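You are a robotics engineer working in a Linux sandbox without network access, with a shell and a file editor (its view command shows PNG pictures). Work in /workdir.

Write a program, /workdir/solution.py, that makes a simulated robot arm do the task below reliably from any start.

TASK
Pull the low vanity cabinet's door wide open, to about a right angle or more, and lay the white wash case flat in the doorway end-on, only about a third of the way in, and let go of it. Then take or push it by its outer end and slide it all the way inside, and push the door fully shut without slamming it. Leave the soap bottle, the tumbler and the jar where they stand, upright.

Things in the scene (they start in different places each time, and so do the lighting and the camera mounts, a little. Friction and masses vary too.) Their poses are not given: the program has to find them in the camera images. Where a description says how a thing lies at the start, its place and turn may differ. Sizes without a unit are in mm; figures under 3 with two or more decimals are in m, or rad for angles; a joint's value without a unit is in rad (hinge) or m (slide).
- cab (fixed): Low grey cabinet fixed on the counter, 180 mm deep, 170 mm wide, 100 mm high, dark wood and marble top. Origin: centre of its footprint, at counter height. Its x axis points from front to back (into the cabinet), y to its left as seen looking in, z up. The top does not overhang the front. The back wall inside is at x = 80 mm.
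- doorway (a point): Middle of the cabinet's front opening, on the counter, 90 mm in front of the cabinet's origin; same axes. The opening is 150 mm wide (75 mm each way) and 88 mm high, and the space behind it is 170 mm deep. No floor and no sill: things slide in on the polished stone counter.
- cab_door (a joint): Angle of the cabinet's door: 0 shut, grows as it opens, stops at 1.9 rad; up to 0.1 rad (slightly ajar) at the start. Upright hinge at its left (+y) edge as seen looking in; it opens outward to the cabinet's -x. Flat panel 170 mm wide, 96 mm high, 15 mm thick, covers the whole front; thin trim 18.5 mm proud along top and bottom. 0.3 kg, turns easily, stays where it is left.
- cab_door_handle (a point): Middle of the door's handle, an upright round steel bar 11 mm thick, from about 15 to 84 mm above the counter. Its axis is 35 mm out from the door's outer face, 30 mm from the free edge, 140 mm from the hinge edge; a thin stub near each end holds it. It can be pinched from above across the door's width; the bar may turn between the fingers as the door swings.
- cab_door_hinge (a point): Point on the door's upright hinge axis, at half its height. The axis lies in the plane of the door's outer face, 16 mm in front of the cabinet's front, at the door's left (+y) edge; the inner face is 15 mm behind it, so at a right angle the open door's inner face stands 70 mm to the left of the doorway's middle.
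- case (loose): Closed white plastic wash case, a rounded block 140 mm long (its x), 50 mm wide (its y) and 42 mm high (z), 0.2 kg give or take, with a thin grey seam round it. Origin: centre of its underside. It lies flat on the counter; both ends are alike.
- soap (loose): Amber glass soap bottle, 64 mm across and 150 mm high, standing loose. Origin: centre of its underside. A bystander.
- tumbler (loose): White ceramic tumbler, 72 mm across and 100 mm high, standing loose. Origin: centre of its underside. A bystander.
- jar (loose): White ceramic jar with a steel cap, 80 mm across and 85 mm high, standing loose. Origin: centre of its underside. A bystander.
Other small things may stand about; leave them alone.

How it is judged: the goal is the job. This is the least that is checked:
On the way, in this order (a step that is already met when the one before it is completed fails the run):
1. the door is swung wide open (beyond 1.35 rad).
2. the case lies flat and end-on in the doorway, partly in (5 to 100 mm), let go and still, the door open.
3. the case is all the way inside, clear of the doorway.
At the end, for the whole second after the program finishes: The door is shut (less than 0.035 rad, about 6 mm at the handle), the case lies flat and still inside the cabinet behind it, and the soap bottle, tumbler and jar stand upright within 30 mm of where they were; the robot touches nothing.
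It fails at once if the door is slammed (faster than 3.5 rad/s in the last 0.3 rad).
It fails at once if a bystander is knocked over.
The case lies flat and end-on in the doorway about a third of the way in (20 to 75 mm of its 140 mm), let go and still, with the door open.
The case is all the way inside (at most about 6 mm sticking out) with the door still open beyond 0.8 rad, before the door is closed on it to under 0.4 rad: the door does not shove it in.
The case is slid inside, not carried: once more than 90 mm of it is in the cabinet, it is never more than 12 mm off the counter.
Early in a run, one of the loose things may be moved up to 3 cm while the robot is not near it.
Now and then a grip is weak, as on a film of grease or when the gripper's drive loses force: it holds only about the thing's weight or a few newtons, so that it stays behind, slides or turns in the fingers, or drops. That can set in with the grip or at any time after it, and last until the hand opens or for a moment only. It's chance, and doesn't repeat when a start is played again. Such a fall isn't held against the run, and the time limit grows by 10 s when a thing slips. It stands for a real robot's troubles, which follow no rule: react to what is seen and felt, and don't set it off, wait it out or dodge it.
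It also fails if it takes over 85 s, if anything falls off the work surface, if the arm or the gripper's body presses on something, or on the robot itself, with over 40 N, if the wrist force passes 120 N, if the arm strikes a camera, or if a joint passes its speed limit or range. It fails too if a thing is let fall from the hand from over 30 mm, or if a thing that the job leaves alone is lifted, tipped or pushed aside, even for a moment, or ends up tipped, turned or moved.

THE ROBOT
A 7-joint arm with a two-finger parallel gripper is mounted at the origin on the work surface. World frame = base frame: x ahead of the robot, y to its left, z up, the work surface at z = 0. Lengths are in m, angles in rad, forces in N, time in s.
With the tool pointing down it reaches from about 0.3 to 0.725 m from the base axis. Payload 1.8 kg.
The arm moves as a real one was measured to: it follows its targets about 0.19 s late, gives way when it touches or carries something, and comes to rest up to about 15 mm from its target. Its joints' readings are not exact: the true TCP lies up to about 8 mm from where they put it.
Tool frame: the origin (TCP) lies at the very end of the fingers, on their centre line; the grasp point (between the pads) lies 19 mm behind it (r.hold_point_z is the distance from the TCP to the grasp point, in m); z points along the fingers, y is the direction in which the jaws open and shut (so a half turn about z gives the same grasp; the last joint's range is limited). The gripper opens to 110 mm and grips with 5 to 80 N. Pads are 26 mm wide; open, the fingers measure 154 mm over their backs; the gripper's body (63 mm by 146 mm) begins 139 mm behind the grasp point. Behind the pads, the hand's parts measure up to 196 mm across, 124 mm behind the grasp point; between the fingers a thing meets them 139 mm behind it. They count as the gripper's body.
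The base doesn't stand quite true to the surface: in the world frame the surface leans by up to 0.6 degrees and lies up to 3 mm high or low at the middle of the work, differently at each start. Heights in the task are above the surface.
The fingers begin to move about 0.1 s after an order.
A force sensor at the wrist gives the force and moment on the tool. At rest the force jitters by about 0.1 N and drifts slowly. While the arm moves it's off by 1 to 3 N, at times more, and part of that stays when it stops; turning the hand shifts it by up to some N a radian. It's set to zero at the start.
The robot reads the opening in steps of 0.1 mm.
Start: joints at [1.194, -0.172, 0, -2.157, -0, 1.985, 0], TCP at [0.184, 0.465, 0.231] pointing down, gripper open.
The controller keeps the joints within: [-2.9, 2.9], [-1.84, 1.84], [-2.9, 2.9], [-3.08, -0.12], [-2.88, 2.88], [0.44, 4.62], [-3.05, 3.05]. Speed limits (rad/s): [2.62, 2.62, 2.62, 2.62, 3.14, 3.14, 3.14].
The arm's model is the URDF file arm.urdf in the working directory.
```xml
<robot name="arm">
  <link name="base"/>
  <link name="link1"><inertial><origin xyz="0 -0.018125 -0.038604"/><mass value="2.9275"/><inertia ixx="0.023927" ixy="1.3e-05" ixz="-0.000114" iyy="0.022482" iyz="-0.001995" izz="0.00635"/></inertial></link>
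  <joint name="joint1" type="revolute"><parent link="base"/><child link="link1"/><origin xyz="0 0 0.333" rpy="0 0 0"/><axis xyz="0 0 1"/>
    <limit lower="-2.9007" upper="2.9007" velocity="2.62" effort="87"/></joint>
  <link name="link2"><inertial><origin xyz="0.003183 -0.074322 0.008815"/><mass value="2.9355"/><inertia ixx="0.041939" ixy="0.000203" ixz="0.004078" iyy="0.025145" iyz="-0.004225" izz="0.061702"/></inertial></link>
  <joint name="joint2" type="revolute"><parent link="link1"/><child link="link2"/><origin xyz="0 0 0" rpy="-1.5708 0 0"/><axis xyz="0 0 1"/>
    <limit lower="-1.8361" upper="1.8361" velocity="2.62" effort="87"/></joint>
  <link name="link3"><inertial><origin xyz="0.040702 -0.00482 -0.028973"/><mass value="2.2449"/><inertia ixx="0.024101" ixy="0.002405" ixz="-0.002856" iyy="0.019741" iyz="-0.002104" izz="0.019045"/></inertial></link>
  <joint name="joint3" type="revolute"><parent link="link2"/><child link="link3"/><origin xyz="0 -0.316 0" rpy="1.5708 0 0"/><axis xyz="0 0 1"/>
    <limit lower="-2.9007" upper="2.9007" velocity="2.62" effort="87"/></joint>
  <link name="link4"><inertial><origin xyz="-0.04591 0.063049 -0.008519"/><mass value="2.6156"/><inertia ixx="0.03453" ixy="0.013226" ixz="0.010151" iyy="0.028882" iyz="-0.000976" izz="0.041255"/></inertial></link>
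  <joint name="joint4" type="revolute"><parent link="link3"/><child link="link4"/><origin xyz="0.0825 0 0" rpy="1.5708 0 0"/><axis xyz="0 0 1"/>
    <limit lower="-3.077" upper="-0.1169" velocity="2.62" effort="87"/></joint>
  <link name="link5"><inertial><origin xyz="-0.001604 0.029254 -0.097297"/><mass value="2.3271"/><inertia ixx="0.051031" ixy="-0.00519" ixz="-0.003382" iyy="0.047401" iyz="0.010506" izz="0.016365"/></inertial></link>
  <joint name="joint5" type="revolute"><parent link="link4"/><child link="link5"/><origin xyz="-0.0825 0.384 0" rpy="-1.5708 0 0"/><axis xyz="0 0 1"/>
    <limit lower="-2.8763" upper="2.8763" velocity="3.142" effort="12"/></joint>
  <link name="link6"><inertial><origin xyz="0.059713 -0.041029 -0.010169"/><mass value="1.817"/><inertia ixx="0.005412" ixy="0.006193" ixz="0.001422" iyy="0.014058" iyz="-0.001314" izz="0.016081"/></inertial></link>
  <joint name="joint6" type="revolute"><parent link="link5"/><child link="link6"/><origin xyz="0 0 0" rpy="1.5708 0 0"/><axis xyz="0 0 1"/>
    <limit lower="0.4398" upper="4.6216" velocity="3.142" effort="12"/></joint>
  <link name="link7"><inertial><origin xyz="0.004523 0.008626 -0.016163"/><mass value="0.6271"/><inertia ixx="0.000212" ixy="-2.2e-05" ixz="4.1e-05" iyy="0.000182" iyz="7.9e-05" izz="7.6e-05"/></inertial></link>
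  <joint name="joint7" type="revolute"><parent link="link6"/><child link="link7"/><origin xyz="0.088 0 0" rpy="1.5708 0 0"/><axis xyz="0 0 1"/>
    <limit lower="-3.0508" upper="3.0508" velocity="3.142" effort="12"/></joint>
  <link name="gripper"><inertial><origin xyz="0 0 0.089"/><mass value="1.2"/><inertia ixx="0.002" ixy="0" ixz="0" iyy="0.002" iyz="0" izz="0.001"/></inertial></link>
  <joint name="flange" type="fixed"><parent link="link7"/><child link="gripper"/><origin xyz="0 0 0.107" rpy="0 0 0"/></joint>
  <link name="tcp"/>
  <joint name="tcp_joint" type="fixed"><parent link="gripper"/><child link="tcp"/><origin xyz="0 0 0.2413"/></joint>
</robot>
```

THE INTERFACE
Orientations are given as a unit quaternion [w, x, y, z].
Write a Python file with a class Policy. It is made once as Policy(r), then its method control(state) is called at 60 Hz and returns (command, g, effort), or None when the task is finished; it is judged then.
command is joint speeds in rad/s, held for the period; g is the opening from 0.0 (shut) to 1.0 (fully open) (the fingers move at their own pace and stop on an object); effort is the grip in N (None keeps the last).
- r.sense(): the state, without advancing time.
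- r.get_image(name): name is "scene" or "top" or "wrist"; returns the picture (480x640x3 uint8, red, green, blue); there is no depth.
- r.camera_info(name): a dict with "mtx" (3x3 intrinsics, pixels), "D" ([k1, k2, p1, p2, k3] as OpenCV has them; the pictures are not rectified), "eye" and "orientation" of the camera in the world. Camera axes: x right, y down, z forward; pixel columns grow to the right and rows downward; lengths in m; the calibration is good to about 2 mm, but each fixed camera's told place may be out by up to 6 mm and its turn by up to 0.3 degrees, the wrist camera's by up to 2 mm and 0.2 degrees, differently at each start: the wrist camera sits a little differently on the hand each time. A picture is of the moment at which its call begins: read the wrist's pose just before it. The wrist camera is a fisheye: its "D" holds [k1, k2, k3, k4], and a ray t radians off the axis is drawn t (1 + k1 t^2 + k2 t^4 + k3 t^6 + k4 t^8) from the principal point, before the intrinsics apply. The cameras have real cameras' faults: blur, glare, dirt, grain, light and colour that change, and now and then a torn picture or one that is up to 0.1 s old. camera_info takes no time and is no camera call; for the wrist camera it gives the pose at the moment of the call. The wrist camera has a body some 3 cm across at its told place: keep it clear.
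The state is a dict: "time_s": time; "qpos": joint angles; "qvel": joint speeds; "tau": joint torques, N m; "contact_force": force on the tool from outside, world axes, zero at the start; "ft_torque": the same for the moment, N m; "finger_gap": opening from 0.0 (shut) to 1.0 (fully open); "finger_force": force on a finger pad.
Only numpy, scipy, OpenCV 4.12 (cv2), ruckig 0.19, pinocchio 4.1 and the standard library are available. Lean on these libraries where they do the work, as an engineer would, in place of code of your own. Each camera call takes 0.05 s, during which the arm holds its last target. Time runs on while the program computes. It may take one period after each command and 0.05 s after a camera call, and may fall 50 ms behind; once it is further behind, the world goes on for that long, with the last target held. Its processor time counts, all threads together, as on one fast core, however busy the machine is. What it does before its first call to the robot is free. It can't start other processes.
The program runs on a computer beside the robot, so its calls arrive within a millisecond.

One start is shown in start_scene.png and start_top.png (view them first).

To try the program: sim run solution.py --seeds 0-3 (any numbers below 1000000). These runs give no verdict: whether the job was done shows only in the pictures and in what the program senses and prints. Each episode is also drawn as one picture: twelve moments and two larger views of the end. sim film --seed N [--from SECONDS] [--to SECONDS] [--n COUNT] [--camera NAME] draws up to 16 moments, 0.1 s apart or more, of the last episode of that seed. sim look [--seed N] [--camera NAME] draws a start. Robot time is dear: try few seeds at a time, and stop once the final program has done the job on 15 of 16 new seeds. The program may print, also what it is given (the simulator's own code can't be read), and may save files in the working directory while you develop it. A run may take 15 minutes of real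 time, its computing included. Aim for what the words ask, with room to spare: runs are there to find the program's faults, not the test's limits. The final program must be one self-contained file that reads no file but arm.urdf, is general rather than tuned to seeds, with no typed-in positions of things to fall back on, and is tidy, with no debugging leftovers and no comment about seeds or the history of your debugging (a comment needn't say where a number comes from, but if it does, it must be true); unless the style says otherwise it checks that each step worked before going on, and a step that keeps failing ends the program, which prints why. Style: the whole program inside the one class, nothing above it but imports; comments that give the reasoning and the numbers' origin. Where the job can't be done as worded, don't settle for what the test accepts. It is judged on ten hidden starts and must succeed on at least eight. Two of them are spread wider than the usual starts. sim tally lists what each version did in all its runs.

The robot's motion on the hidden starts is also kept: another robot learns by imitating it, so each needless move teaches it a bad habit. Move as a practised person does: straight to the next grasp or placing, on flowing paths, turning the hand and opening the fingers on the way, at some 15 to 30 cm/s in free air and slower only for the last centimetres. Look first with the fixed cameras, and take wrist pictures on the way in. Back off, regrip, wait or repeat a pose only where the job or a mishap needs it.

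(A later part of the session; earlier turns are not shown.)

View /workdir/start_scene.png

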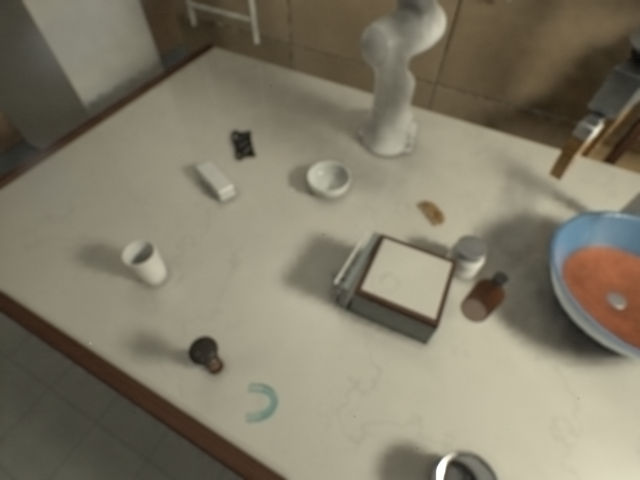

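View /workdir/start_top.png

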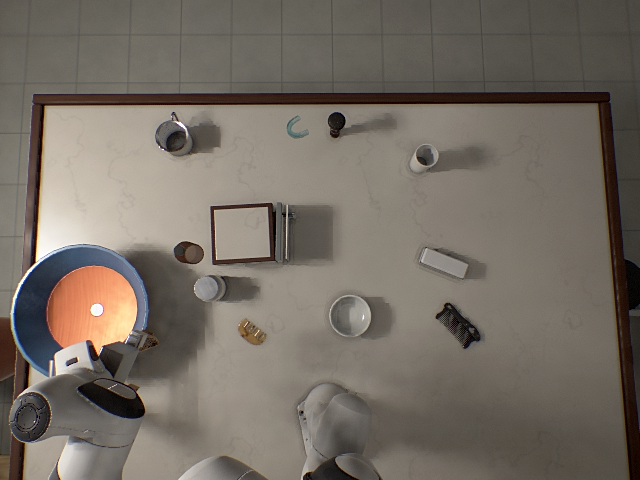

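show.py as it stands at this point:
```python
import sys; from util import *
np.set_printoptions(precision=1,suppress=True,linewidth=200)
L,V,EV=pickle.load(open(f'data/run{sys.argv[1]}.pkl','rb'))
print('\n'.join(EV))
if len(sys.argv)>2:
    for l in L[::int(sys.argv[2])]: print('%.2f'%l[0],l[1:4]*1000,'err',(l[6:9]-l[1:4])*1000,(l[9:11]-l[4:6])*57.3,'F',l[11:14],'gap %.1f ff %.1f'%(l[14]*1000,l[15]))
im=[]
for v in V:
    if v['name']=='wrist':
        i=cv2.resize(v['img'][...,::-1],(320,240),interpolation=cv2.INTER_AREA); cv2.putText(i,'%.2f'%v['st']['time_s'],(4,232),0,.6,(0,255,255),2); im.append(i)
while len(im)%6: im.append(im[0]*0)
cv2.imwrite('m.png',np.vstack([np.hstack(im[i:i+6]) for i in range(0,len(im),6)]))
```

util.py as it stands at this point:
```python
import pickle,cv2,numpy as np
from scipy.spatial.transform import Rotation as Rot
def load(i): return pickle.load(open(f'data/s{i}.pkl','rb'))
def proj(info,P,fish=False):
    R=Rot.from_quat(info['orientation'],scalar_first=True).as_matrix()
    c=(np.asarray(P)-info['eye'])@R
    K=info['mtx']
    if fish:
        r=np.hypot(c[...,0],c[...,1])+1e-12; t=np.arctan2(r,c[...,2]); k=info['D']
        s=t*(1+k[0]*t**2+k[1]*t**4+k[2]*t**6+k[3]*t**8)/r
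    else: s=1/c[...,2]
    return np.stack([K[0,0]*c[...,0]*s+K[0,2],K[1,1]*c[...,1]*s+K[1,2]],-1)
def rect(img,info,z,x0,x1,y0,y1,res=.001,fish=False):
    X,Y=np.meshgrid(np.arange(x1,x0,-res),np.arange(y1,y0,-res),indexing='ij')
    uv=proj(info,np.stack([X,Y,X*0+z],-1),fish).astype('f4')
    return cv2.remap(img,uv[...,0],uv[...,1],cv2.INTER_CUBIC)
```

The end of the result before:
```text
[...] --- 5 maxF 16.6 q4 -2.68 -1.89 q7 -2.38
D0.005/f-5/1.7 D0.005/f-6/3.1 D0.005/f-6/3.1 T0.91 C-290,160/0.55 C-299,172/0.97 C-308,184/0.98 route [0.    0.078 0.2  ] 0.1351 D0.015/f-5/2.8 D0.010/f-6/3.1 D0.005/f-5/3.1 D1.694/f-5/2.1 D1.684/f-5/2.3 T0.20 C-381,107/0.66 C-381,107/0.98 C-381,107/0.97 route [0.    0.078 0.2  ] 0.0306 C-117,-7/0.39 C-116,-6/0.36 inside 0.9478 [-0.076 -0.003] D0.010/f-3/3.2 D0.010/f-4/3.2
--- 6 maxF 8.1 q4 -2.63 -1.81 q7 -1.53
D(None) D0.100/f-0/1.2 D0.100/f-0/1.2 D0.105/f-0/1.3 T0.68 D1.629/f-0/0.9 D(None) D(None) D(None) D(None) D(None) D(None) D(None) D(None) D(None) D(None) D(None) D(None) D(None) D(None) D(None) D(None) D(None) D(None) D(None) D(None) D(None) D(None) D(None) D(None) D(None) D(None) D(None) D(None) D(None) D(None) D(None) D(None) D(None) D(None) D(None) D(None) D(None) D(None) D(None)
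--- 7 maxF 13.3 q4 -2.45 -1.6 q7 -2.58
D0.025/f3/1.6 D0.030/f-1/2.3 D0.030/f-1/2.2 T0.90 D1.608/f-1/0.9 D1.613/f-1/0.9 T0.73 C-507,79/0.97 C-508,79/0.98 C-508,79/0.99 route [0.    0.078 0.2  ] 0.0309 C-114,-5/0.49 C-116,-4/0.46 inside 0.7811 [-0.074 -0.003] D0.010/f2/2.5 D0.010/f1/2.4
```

```bash
cd /workdir; python3 show.py 6 >/dev/null; python3 -c "
import cv2; i=cv2.imread('m.png'); cv2.imwrite('m6.png',i[:720])"; python3 show.py 3 6 | awk '!/err/ || ($1>6.5 && $1<7.5) || ($1>9.5 && $1<17)'; python3 - <<'E'
from util import *
np.set_printoptions(precision=2,suppress=True,linewidth=200)
L,V,EV=pickle.load(open('data/run3.pkl','rb'))
for l in L[(L[:,0]>9.5)&(L[:,0]<23)][::20]: print('%.2f'%l[0],l[6:11],l[16:23])
E
```

View /workdir/m6.png

View /workdir/pics/film_38_3.png

```text
0.02 tumbler [ 0.7219 -0.2179] cab [0.6398 0.1196 1.6708] 0.005 case [ 0.4879 -0.2606  1.44  ]
0.02 >> _open_door
3.12 cab [ 0.6413  0.1147  1.6843 -0.002   0.005 ] z 0.1756 sc 1.4647
3.32 cab [ 0.6384  0.115   1.6896 -0.0045  0.01  ] z 0.1654 sc 2.3803
3.52 cab [ 0.6382  0.115   1.6892 -0.0045  0.01  ] z 0.1503 sc 2.3588
3.65 tumbler [ 0.7225 -0.2223] cab [0.6384 0.115  1.6892] 0.01 case [ 0.4865 -0.2652  1.44  ]
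3.65 topcase [ 0.5036 -0.2735  1.44  ] 0.8626
4.48 >> _grip
6.93 >> _release
7.15 cab [ 0.6384  0.115   1.6892 -0.0045  1.6121] z 0.0525 sc 0.9133
7.35 cab [ 0.6384  0.115   1.6892 -0.0045  1.5671] z 0.0574 sc 0.808
7.48 tumbler [ 0.7225 -0.2223] cab [0.6384 0.115  1.6892] 1.5896 case [ 0.5036 -0.2735  1.44  ]
7.48 topcase [ 0.5036 -0.2735  1.44  ] 0.1825
7.48 >> _pick_case
8.65 case [ 0.504  -0.2706  1.44  ] [-0.3669  0.179 ] z 0.1259 sc 0.8386
8.85 case [ 0.5098 -0.2723  1.44  ] [-0.3682  0.1762] z 0.1255 sc 0.9106
9.05 case [ 0.5097 -0.2728  1.46  ] [-0.3694  0.1735] z 0.1131 sc 0.9088
9.75 >> _grip
10.28 >> _carry_case
10.28 route [0.    0.078 0.2  ] 0.0286
15.17 >> _get_clear
15.17 >> _set_down
15.47 >> _release
16.58 tumbler [ 0.7225 -0.2223] cab [0.6384 0.115  1.6892] 1.5896 case [ 0.4446 -0.0346  1.8657]
16.58 topcase [ 0.4446 -0.0346  1.8657] 0.2274
16.58 >> _pick_case
16.78 case [ 0.4451 -0.031   2.0157] [-0.1221  0.2092] z 0.1247 sc 0.9957
16.98 case [ 0.4451 -0.031   2.0157] [-0.1221  0.2092] z 0.1241 sc 1.0017
17.18 case [ 0.4451 -0.031   2.0157] [-0.1221  0.2092] z 0.1077 sc 0.9952
17.85 >> _grip
18.38 >> _carry_case
18.38 route [0.    0.078 0.2  ] None
21.45 >> _set_down
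21.90 >> _release
22.57 case [0.6576 0.0045 1.6692] [-0.112 -0.006] z 0.0132 sc 0.4599
22.77 case [0.6557 0.0043 1.6892] [-0.112  -0.0051] z 0.013 sc 0.5045
22.82 >> _push_case
25.52 inside 0.7871 [-0.085 -0.003]
25.52 >> _shut_door
29.33 cab [ 0.6376  0.1178  1.6949 -0.0014  0.01  ] z 0.0887 sc 2.746
29.53 cab [ 0.6375  0.1173  1.6944 -0.0023  0.01  ] z 0.1162 sc 2.603
6.52 [ 575.5 -140.5   50.5] err [-9.6 -4.3  2. ] [-4.4  0.3] F [-0.8  4.2 -3. ] gap 8.5 ff 18.0
6.62 [ 560.4 -140.4   50.3] err [-10.   -3.4   2.2] [-4.3  0.2] F [ 0.7  5.6 -2.7] gap 8.5 ff 18.0
6.72 [ 545.6 -138.8   50.1] err [-8.1 -3.2  2.4] [-3.3  0.1] F [ 0.4  6.4 -4.3] gap 8.5 ff 18.0
6.82 [ 534.5 -136.6   50. ] err [-3.8 -4.1  2.5] [-1.6  0.1] F [ 0.2  6.9 -5.3] gap 8.5 ff 18.0
6.92 [ 530.9 -135.7   50. ] err [-1.8 -4.6  2.5] [-0.5  0.1] F [ 1.3  7.7 -5.5] gap 8.5 ff 18.0
7.02 [ 531.  -135.7   50. ] err [-1.9 -4.6  2.5] [-0.3  0. ] F [ 1.7  8.4 -5.4] gap 8.5 ff 18.0
7.12 [ 531.3 -139.2   51.3] err [-2.2 -1.1  1.2] [ 0.1 -0.1] F [ 0.9  0.7 -1.2] gap 27.7 ff 0.0
7.27 [ 531.4 -150.    55.6] err [-2.4  9.6 -1. ] [ 0.8 -0.6] F [-0.1 -1.1 -1.1] gap 39.4 ff 0.8
7.42 [ 529.  -147.9   63. ] err [0.  7.6 7.5] [ 0.6 -0.1] F [-0.1 -0.4 -2.8] gap 40.0 ff 0.0
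9.52 [ 508.6 -271.3   49.6] err [ 1.1 -1.  -7.1] [ 0.2 -0.1] F [-0.3 -0.1  0.1] gap 78.0 ff 0.0
9.62 [ 510.  -272.6   38.9] err [-0.3  0.2 -6.4] [0.2 0. ] F [-0.1 -0.4  0.2] gap 78.0 ff 0.0
9.72 [ 508.7 -272.    29.5] err [ 1.  -0.3 -4.7] [ 0.1 -0.1] F [-0.5  0.1 -0.6] gap 78.0 ff 0.0
9.82 [ 510.1 -273.4   22.7] err [-0.4  1.1 -3.4] [0.1 0.1] F [ 0.3 -0.2 -0.1] gap 78.0 ff 0.0
9.92 [ 509.  -272.6   17.9] err [ 0.7  0.2 -2.7] [ 0.1 -0.1] F [-0.5  0.4 -0.1] gap 78.0 ff 0.0
10.02 [ 510.4 -273.9   14.4] err [-0.6  1.6 -1.4] [0.1 0.1] F [ 0.2 -0.1 -0.3] gap 78.0 ff 0.0
10.12 [ 509.7 -273.3   12.6] err [ 0.1  1.  -0. ] [0.1 0.1] F [-0.4  0.2 -0.7] gap 76.4 ff 0.0
10.22 [ 509.5 -273.2   12.4] err [0.2 0.9 0.1] [0.1 0. ] F [ 4.1 -0.8  0.8] gap 48.3 ff 30.1
10.32 [ 509.8 -273.1   12.4] err [-0.   0.8  0.2] [0.1 0.1] F [-0.2 -0.4 -0.5] gap 48.3 ff 29.9
10.42 [ 509.8 -273.1   12.4] err [0.4 0.6 1.7] [0.1 0.1] F [-0.2 -0.5 -0.8] gap 48.3 ff 29.9
10.52 [ 509.  -272.6   13.2] err [ 5.1 -1.7  5.6] [ 0.3 -0. ] F [-1.2  0.4 -4. ] gap 48.3 ff 29.9
10.62 [ 513.4 -274.5   18.4] err [ 8.8 -5.   6.2] [ 0.9 -0. ] F [-2.5  0.3 -4.1] gap 48.3 ff 29.9
10.72 [ 525.7 -281.5   25.5] err [-1.  -5.   2.2] [1.8 0.1] F [ 2.4  0.5 -2.2] gap 48.3 ff 29.9
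10.82 [ 527.4 -289.5   27.5] err [-13.   -1.8   0.9] [1.7 0.2] F [ 3.7 -0.1 -1.4] gap 48.3 ff 29.9
10.92 [ 510.4 -292.7   25.6] err [-13.8  -0.1   2.9] [ 1.3 -0. ] F [ 1.1 -1.7 -3.1] gap 48.3 ff 29.9
11.02 [ 487.7 -292.9   25.3] err [-10.    0.4   3.2] [1.2 0.1] F [-1.3 -0.5 -3.1] gap 48.3 ff 29.9
11.12 [ 468.9 -291.    27.5] err [-10.2  -0.5   1. ] [ 1.1 -0. ] F [-0.3  0.7 -3.1] gap 48.3 ff 29.9
11.22 [ 451.8 -290.    28.5] err [-12.1  -0.   -0. ] [1.  0.1] F [-0.1  0.2 -1.4] gap 48.3 ff 29.9
11.32 [ 432.8 -288.4   28. ] err [-11.9   0.2   0.5] [1. 0.] F [-1.2  0.2 -3.1] gap 48.3 ff 29.9
11.42 [ 413.5 -286.6   27.6] err [-11.6   0.6   0.9] [ 1.  -0.1] F [-0.2  0.2 -2.7] gap 48.3 ff 29.9
11.52 [ 395.5 -285.2   27.7] err [-12.4   1.5   0.8] [1. 0.] F [-0.2  0.2 -2.7] gap 48.3 ff 29.9
11.62 [ 376.5 -282.1   28. ] err [-12.1   1.2   0.5] [ 1.  -0.1] F [-0.2  0.5 -3. ] gap 48.3 ff 29.9
11.72 [ 358.3 -279.9   28. ] err [-12.7   2.    0.5] [1. 0.] F [-0.5  0.5 -2.8] gap 48.3 ff 29.9
11.82 [ 339.1 -276.2   28.1] err [-12.2   1.6   0.4] [ 0.9 -0.1] F [-1.   0.2 -3.8] gap 48.3 ff 29.9
11.92 [ 320.9 -273.3   28. ] err [-12.7   2.4   0.5] [0.9 0. ] F [ 0.5 -0.1 -2.2] gap 48.3 ff 29.9
12.02 [ 301.9 -269.    28.1] err [-12.3   1.9   0.4] [ 0.9 -0.1] F [-0.1  0.  -3.2] gap 48.3 ff 29.9
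12.12 [ 283.7 -265.4   28.1] err [-12.5   2.7   0.4] [0.9 0. ] F [-0.3  0.3 -1.9] gap 48.3 ff 29.9
12.22 [ 264.9 -260.6   28.1] err [-12.2   2.7   0.4] [ 0.9 -0.1] F [-1.2 -0.3 -1.9] gap 48.3 ff 29.9
12.32 [ 246.6 -256.    28.1] err [-12.1   3.2   0.4] [ 0.9 -0. ] F [-0.9  0.3 -2.6] gap 48.3 ff 29.9
12.42 [ 228.5 -250.7   28.1] err [-12.1   3.8   0.4] [0.8 0.7] F [-2.1  2.  -3. ] gap 48.3 ff 29.9
12.52 [ 208.  -241.    29.8] err [-9.4  0.6 -1.3] [0.8 1.3] F [-1.1  0.1 -2. ] gap 48.3 ff 29.9
12.62 [ 191.2 -234.8   31.4] err [-10.    1.9  -2.9] [0.8 0.8] F [-0.5  0.9 -2.5] gap 48.3 ff 29.9
12.72 [ 176.1 -230.9   30.6] err [-11.6   6.8  -2.1] [1.4 0.7] F [ 0.6 -0.2 -1.9] gap 48.3 ff 29.9
12.82 [ 156.8 -218.    30.6] err [-7.7  4.6 -2.1] [2.6 0.4] F [-2.8  1.5 -2.6] gap 48.3 ff 29.9
12.92 [ 146.3 -212.4   27.9] err [-9.1 12.5  0.6] [3.8 0.1] F [ 1.5 -2.3 -2.8] gap 48.3 ff 29.9
13.02 [ 132.8 -194.3   28.7] err [-1.  10.5 -0.2] [ 4.1 -1.7] F [-1.8  1.5 -2.8] gap 48.3 ff 29.9
13.12 [ 133.2 -186.8   24.7] err [ 1.5 19.5  3.8] [ 2.9 -1.2] F [-3.  -5.3 -0.9] gap 48.3 ff 29.9
13.22 [ 140.8 -166.3   25.4] err [ 3.9 13.8  3.1] [ 0.1 -0.4] F [-3.2  1.  -2.4] gap 48.3 ff 29.9
13.32 [ 152.2 -147.4   27.6] err [6.6 7.2 0.9] [-0.7 -0.2] F [-1.9  1.  -1.8] gap 48.3 ff 29.9
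13.42 [ 166.6 -136.2   28.9] err [ 7.9  6.3 -0.4] [-1.4 -0.1] F [-1.1 -0.  -1.6] gap 48.3 ff 29.9
13.52 [ 180.8 -126.8   28.7] err [10.3  6.1 -0.2] [-1.2 -0.2] F [-1.2 -0.6 -3.6] gap 48.3 ff 29.9
13.62 [ 196.5 -118.5   28.2] err [11.8  5.7  0.3] [-1.3 -0.2] F [-1.7 -1.2 -3.8] gap 48.3 ff 29.9
13.72 [ 214.1 -110.4   28.5] err [11.6  5.1  0. ] [-1.1 -0.2] F [-1.8 -0.5 -2.6] gap 48.3 ff 30.1
13.82 [ 231.2 -104.1   28.7] err [12.1  6.  -0.2] [-1.1 -0.9] F [ 0.7 -1.3 -2.1] gap 48.2 ff 30.3
13.92 [251.5 -98.   26.4] err [9.6 6.4 2.1] [-0.8 -0.7] F [ 0.8 -0.5 -3.4] gap 48.3 ff 30.0
14.02 [264.6 -89.   27.5] err [14.6  3.2  1. ] [-1.  -0.1] F [-3.   0.6 -1.8] gap 48.2 ff 30.9
14.12 [282.3 -82.3  28.8] err [15.   2.2 -0.3] [-0.9  0.1] F [-2.8  0.8 -2.1] gap 48.2 ff 30.2
14.22 [301.4 -77.7  28.6] err [14.   3.3 -0.1] [-0.8  0.2] F [ 0.1 -0.4 -2.6] gap 48.3 ff 29.9
14.32 [317.1 -71.   28.4] err [16.5  2.1  0.1] [-0.7  0. ] F [-1.9  0.8 -2.3] gap 48.3 ff 29.9
14.42 [338.4 -67.   27.3] err [13.5  3.4  1.2] [-0.7  0.1] F [ 0.5  0.2 -2.1] gap 48.3 ff 29.9
14.52 [351.1 -60.8  27.1] err [19.2  2.   1.5] [-0.2  0.4] F [-5.5  0.8 -3.6] gap 48.3 ff 29.9
14.62 [374.7 -57.3  29.1] err [14.   3.1 -0.6] [-0.7  0.4] F [-0.4 -0.8 -2.1] gap 48.3 ff 29.9
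14.72 [396.3 -52.8  29.4] err [10.8  3.  -0.9] [-0.4  0. ] F [-0.2  0.  -1.8] gap 48.3 ff 29.9
14.82 [412.5 -48.   27.5] err [13.1  2.8  1. ] [-0.7 -0.3] F [-1.9  0.  -2.6] gap 48.3 ff 29.9
14.92 [430.9 -43.8  26.8] err [13.2  3.   1.7] [-0.5 -0.2] F [-1.5 -0.9 -3.7] gap 48.3 ff 29.9
15.02 [439.9 -37.1  26.1] err [22.5  0.8  2.4] [-1.4 -1. ] F [-13.   -2.   -1.3] gap 48.5 ff 30.3
15.12 [442.3 -33.8  22.6] err [36.7  1.4  5.8] [-1.5 -1.6] F [-22.6  -6.    2. ] gap 49.3 ff 31.3
15.22 [447.9 -34.5  21.6] err [-2.3 -0.3 -0.1] [ 0.1 -0.1] F [-25.8  -8.5   1. ] gap 51.3 ff 32.5
15.32 [449.1 -32.6  20.4] err [-3.5 -2.2  0.5] [-0.2 -0.6] F [-15.2  -4.8  -0.1] gap 52.3 ff 30.8
15.42 [449.3 -33.3  14.5] err [-3.7 -1.5  4.4] [-1.  -0.6] F [-5.3  0.2  4.2] gap 51.7 ff 29.2
15.52 [446.4 -35.7  12.4] err [ 1.1  0.9 -0.5] [0.3 0.1] F [-1.8 -1.3 -2.3] gap 50.9 ff 27.9
15.62 [445.9 -35.2  12.5] err [ 1.6  0.4 -0.5] [-0.  0.] F [-0.6  0.8 -0.1] gap 59.9 ff 0.0
15.72 [446.3 -34.5  12.5] err [ 1.2 -0.2 -0.3] [ 0.2 -0.1] F [-0.1  0.1  0.1] gap 75.7 ff 0.0
15.82 [446.5 -34.6  12.6] err [ 1.  -0.2  3.3] [ 0.1 -0.1] F [-0.7  0.2 -0.8] gap 77.7 ff 0.0
15.92 [448.7 -35.   16.6] err [-1.2  0.2 10.7] [-0.   0.1] F [-0.3 -0.  -2.2] gap 78.0 ff 0.0
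16.02 [448.7 -34.3  30.1] err [-1.2 -0.4 15.2] [-0.2 -0.1] F [-0.9 -0.7 -2.1] gap 78.0 ff 0.0
16.12 [449.3 -35.1  51.1] err [-1.7  0.4 14.1] [-0.2  0. ] F [-1.5  0.2 -1. ] gap 78.0 ff 0.0
16.22 [449.7 -34.3  72.6] err [-2.2 -0.5 12.7] [-0.3 -0. ] F [ 0.8 -0.1  1.2] gap 78.0 ff 0.0
16.32 [448.9 -34.1  91.7] err [-1.4 -0.7 12.7] [-0.2 -0. ] F [-0.7 -0.3  0. ] gap 78.0 ff 0.0
16.42 [448.8 -33.8 109.8] err [-1.3 -0.9  8.6] [-0.2 -0.1] F [-2.  -0.3  1.4] gap 78.0 ff 0.0
16.52 [448.6 -34.  122.3] err [-1.  -0.8  2.2] [-0.2 -0.1] F [-0.9 -0.2  1.8] gap 78.0 ff 0.0
16.67 [446.7 -33.3 125. ] err [ 0.7 -1.5  0.5] [-0.2 -0.3] F [-1.1 -0.  -0.1] gap 78.0 ff 0.0
16.77 [446.5 -33.9 124.8] err [-0.1 -0.8  0.7] [-0.1 -0.8] F [-0.2 -0.4 -0.1] gap 80.8 ff 0.0
16.92 [444.4 -33.8 124.3] err [ 0.5 -0.6 -0.3] [ 0.1 -0.4] F [-1.2  1.4  0.1] gap 83.9 ff 0.0
9.52 [ 0.51 -0.27  0.04  1.44  0.2 ] [-0.57  0.34 -0.   -1.99  0.23  2.22 -2.16]
9.85 [ 0.51 -0.27  0.02  1.44  0.2 ] [-0.57  0.39 -0.   -2.    0.24  2.28 -2.18]
10.18 [ 0.51 -0.27  0.01  1.44  0.2 ] [-0.57  0.4  -0.   -2.    0.24  2.3  -2.19]
10.52 [ 0.51 -0.27  0.02  1.45  0.2 ] [-0.57  0.4  -0.   -2.    0.24  2.29 -2.19]
10.85 [ 0.51 -0.29  0.03  1.58  0.2 ] [-0.58  0.45 -0.   -1.88  0.21  2.21 -2.27]
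11.18 [ 0.45 -0.29  0.03  1.69  0.2 ] [-0.64  0.32 -0.   -2.07  0.19  2.24 -2.44]
11.52 [ 0.38 -0.28  0.03  1.78  0.2 ] [-0.69  0.2  -0.   -2.24  0.17  2.28 -2.58]
11.85 [ 0.32 -0.27  0.03  1.87  0.2 ] [-0.75  0.08 -0.   -2.41  0.14  2.31 -2.71]
12.18 [ 0.26 -0.26  0.03  1.94  0.2 ] [-0.82 -0.05 -0.   -2.58  0.11  2.34 -2.83]
12.52 [ 0.2  -0.24  0.03  2.02  0.2 ] [-0.89 -0.17 -0.01 -2.71  0.06  2.3  -2.94]
12.85 [ 0.14 -0.21  0.03  2.09  0.2 ] [-0.96 -0.15 -0.01 -2.7   0.02  2.16 -3.02]
13.18 [ 0.14 -0.16  0.03  2.11  0.2 ] [-0.92 -0.18 -0.01 -2.77  0.02  2.13 -3.03]
13.52 [ 0.19 -0.12  0.03  2.08  0.2 ] [-0.69 -0.22  0.   -2.79  0.07  2.13 -2.82]
13.85 [ 0.25 -0.1   0.03  2.03  0.2 ] [-0.52 -0.15  0.01 -2.71  0.11  2.15 -2.62]
14.18 [ 0.31 -0.08  0.03  1.98  0.2 ] [-0.39 -0.2   0.01 -2.75  0.18  2.31 -2.5 ]
14.52 [ 0.37 -0.06  0.03  1.93  0.2 ] [-0.29 -0.17  0.01 -2.74  0.25  2.44 -2.42]
14.85 [ 0.43 -0.04  0.03  1.88  0.2 ] [-0.23  0.01  0.01 -2.53  0.26  2.41 -2.31]
15.18 [ 0.45 -0.03  0.02  1.87  0.23] [-0.19  0.12  0.01 -2.39  0.24  2.34 -2.24]
15.52 [ 0.45 -0.03  0.01  1.87  0.23] [-0.19  0.11  0.   -2.43  0.3   2.4  -2.29]
15.85 [ 0.45 -0.03  0.02  1.87  0.23] [-0.19  0.11  0.   -2.43  0.3   2.41 -2.3 ]
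16.18 [ 0.45 -0.03  0.08  1.87  0.23] [-0.21 -0.    0.   -2.42  0.28  2.29 -2.27]
16.52 [ 0.45 -0.03  0.12  1.87  0.23] [-0.21 -0.1   0.   -2.37  0.25  2.14 -2.23]
16.95 [ 0.44 -0.03  0.12  1.87  0.2 ] [-0.2  -0.13  0.   -2.39  0.22  2.15 -2.19]
17.38 [ 0.45 -0.03  0.07  1.99  0.2 ] [-0.18 -0.04  0.   -2.42  0.22  2.25 -2.29]
17.72 [ 0.45 -0.03  0.03  2.02  0.2 ] [-0.17  0.05  0.   -2.43  0.23  2.35 -2.35]
18.05 [ 0.45 -0.03  0.01  2.02  0.2 ] [-0.16  0.1   0.   -2.44  0.25  2.41 -2.37]
18.38 [ 0.45 -0.03  0.01  2.02  0.2 ] [-0.16  0.11  0.   -2.44  0.25  2.42 -2.37]
18.72 [ 0.45 -0.03  0.04  2.02  0.2 ] [-0.16  0.08  0.   -2.44  0.24  2.39 -2.37]
19.05 [ 0.45 -0.03  0.1   2.02  0.2 ] [-0.17 -0.05  0.   -2.4   0.2   2.23 -2.33]
19.38 [ 0.47 -0.03  0.14  1.98  0.2 ] [-0.18 -0.11  0.   -2.31  0.19  2.08 -2.28]
19.72 [ 0.53 -0.04  0.14  1.89  0.2 ] [-0.18  0.06 -0.   -2.11  0.2   2.06 -2.19]
20.05 [ 0.59 -0.05  0.14  1.8   0.2 ] [-0.18  0.22 -0.   -1.9   0.2   2.03 -2.09]
20.38 [ 0.65 -0.06  0.14  1.71  0.2 ] [-0.18  0.39 -0.   -1.65  0.2   1.97 -1.99]
20.72 [ 0.66 -0.06  0.09  1.69  0.2 ] [-0.17  0.5  -0.   -1.6   0.22  2.03 -1.96]
21.05 [ 0.66 -0.05  0.03  1.69  0.2 ] [-0.17  0.57 -0.   -1.64  0.23  2.15 -1.99]
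21.38 [ 0.66 -0.02  0.02  1.69  0.2 ] [-0.13  0.57 -0.   -1.69  0.24  2.2  -1.97]
21.72 [0.66 0.   0.02 1.69 0.2 ] [-0.08  0.56 -0.   -1.72  0.25  2.23 -1.93]
22.05 [0.66 0.   0.02 1.69 0.2 ] [-0.08  0.57 -0.   -1.73  0.25  2.24 -1.93]
22.38 [ 0.66 -0.01  0.01  1.69  0.23] [-0.09  0.58 -0.   -1.71  0.27  2.22 -1.95]
22.77 [ 0.67 -0.07  0.01  1.69  0.37] [-0.22  0.67  0.   -1.57  0.36  2.1  -2.11]
```

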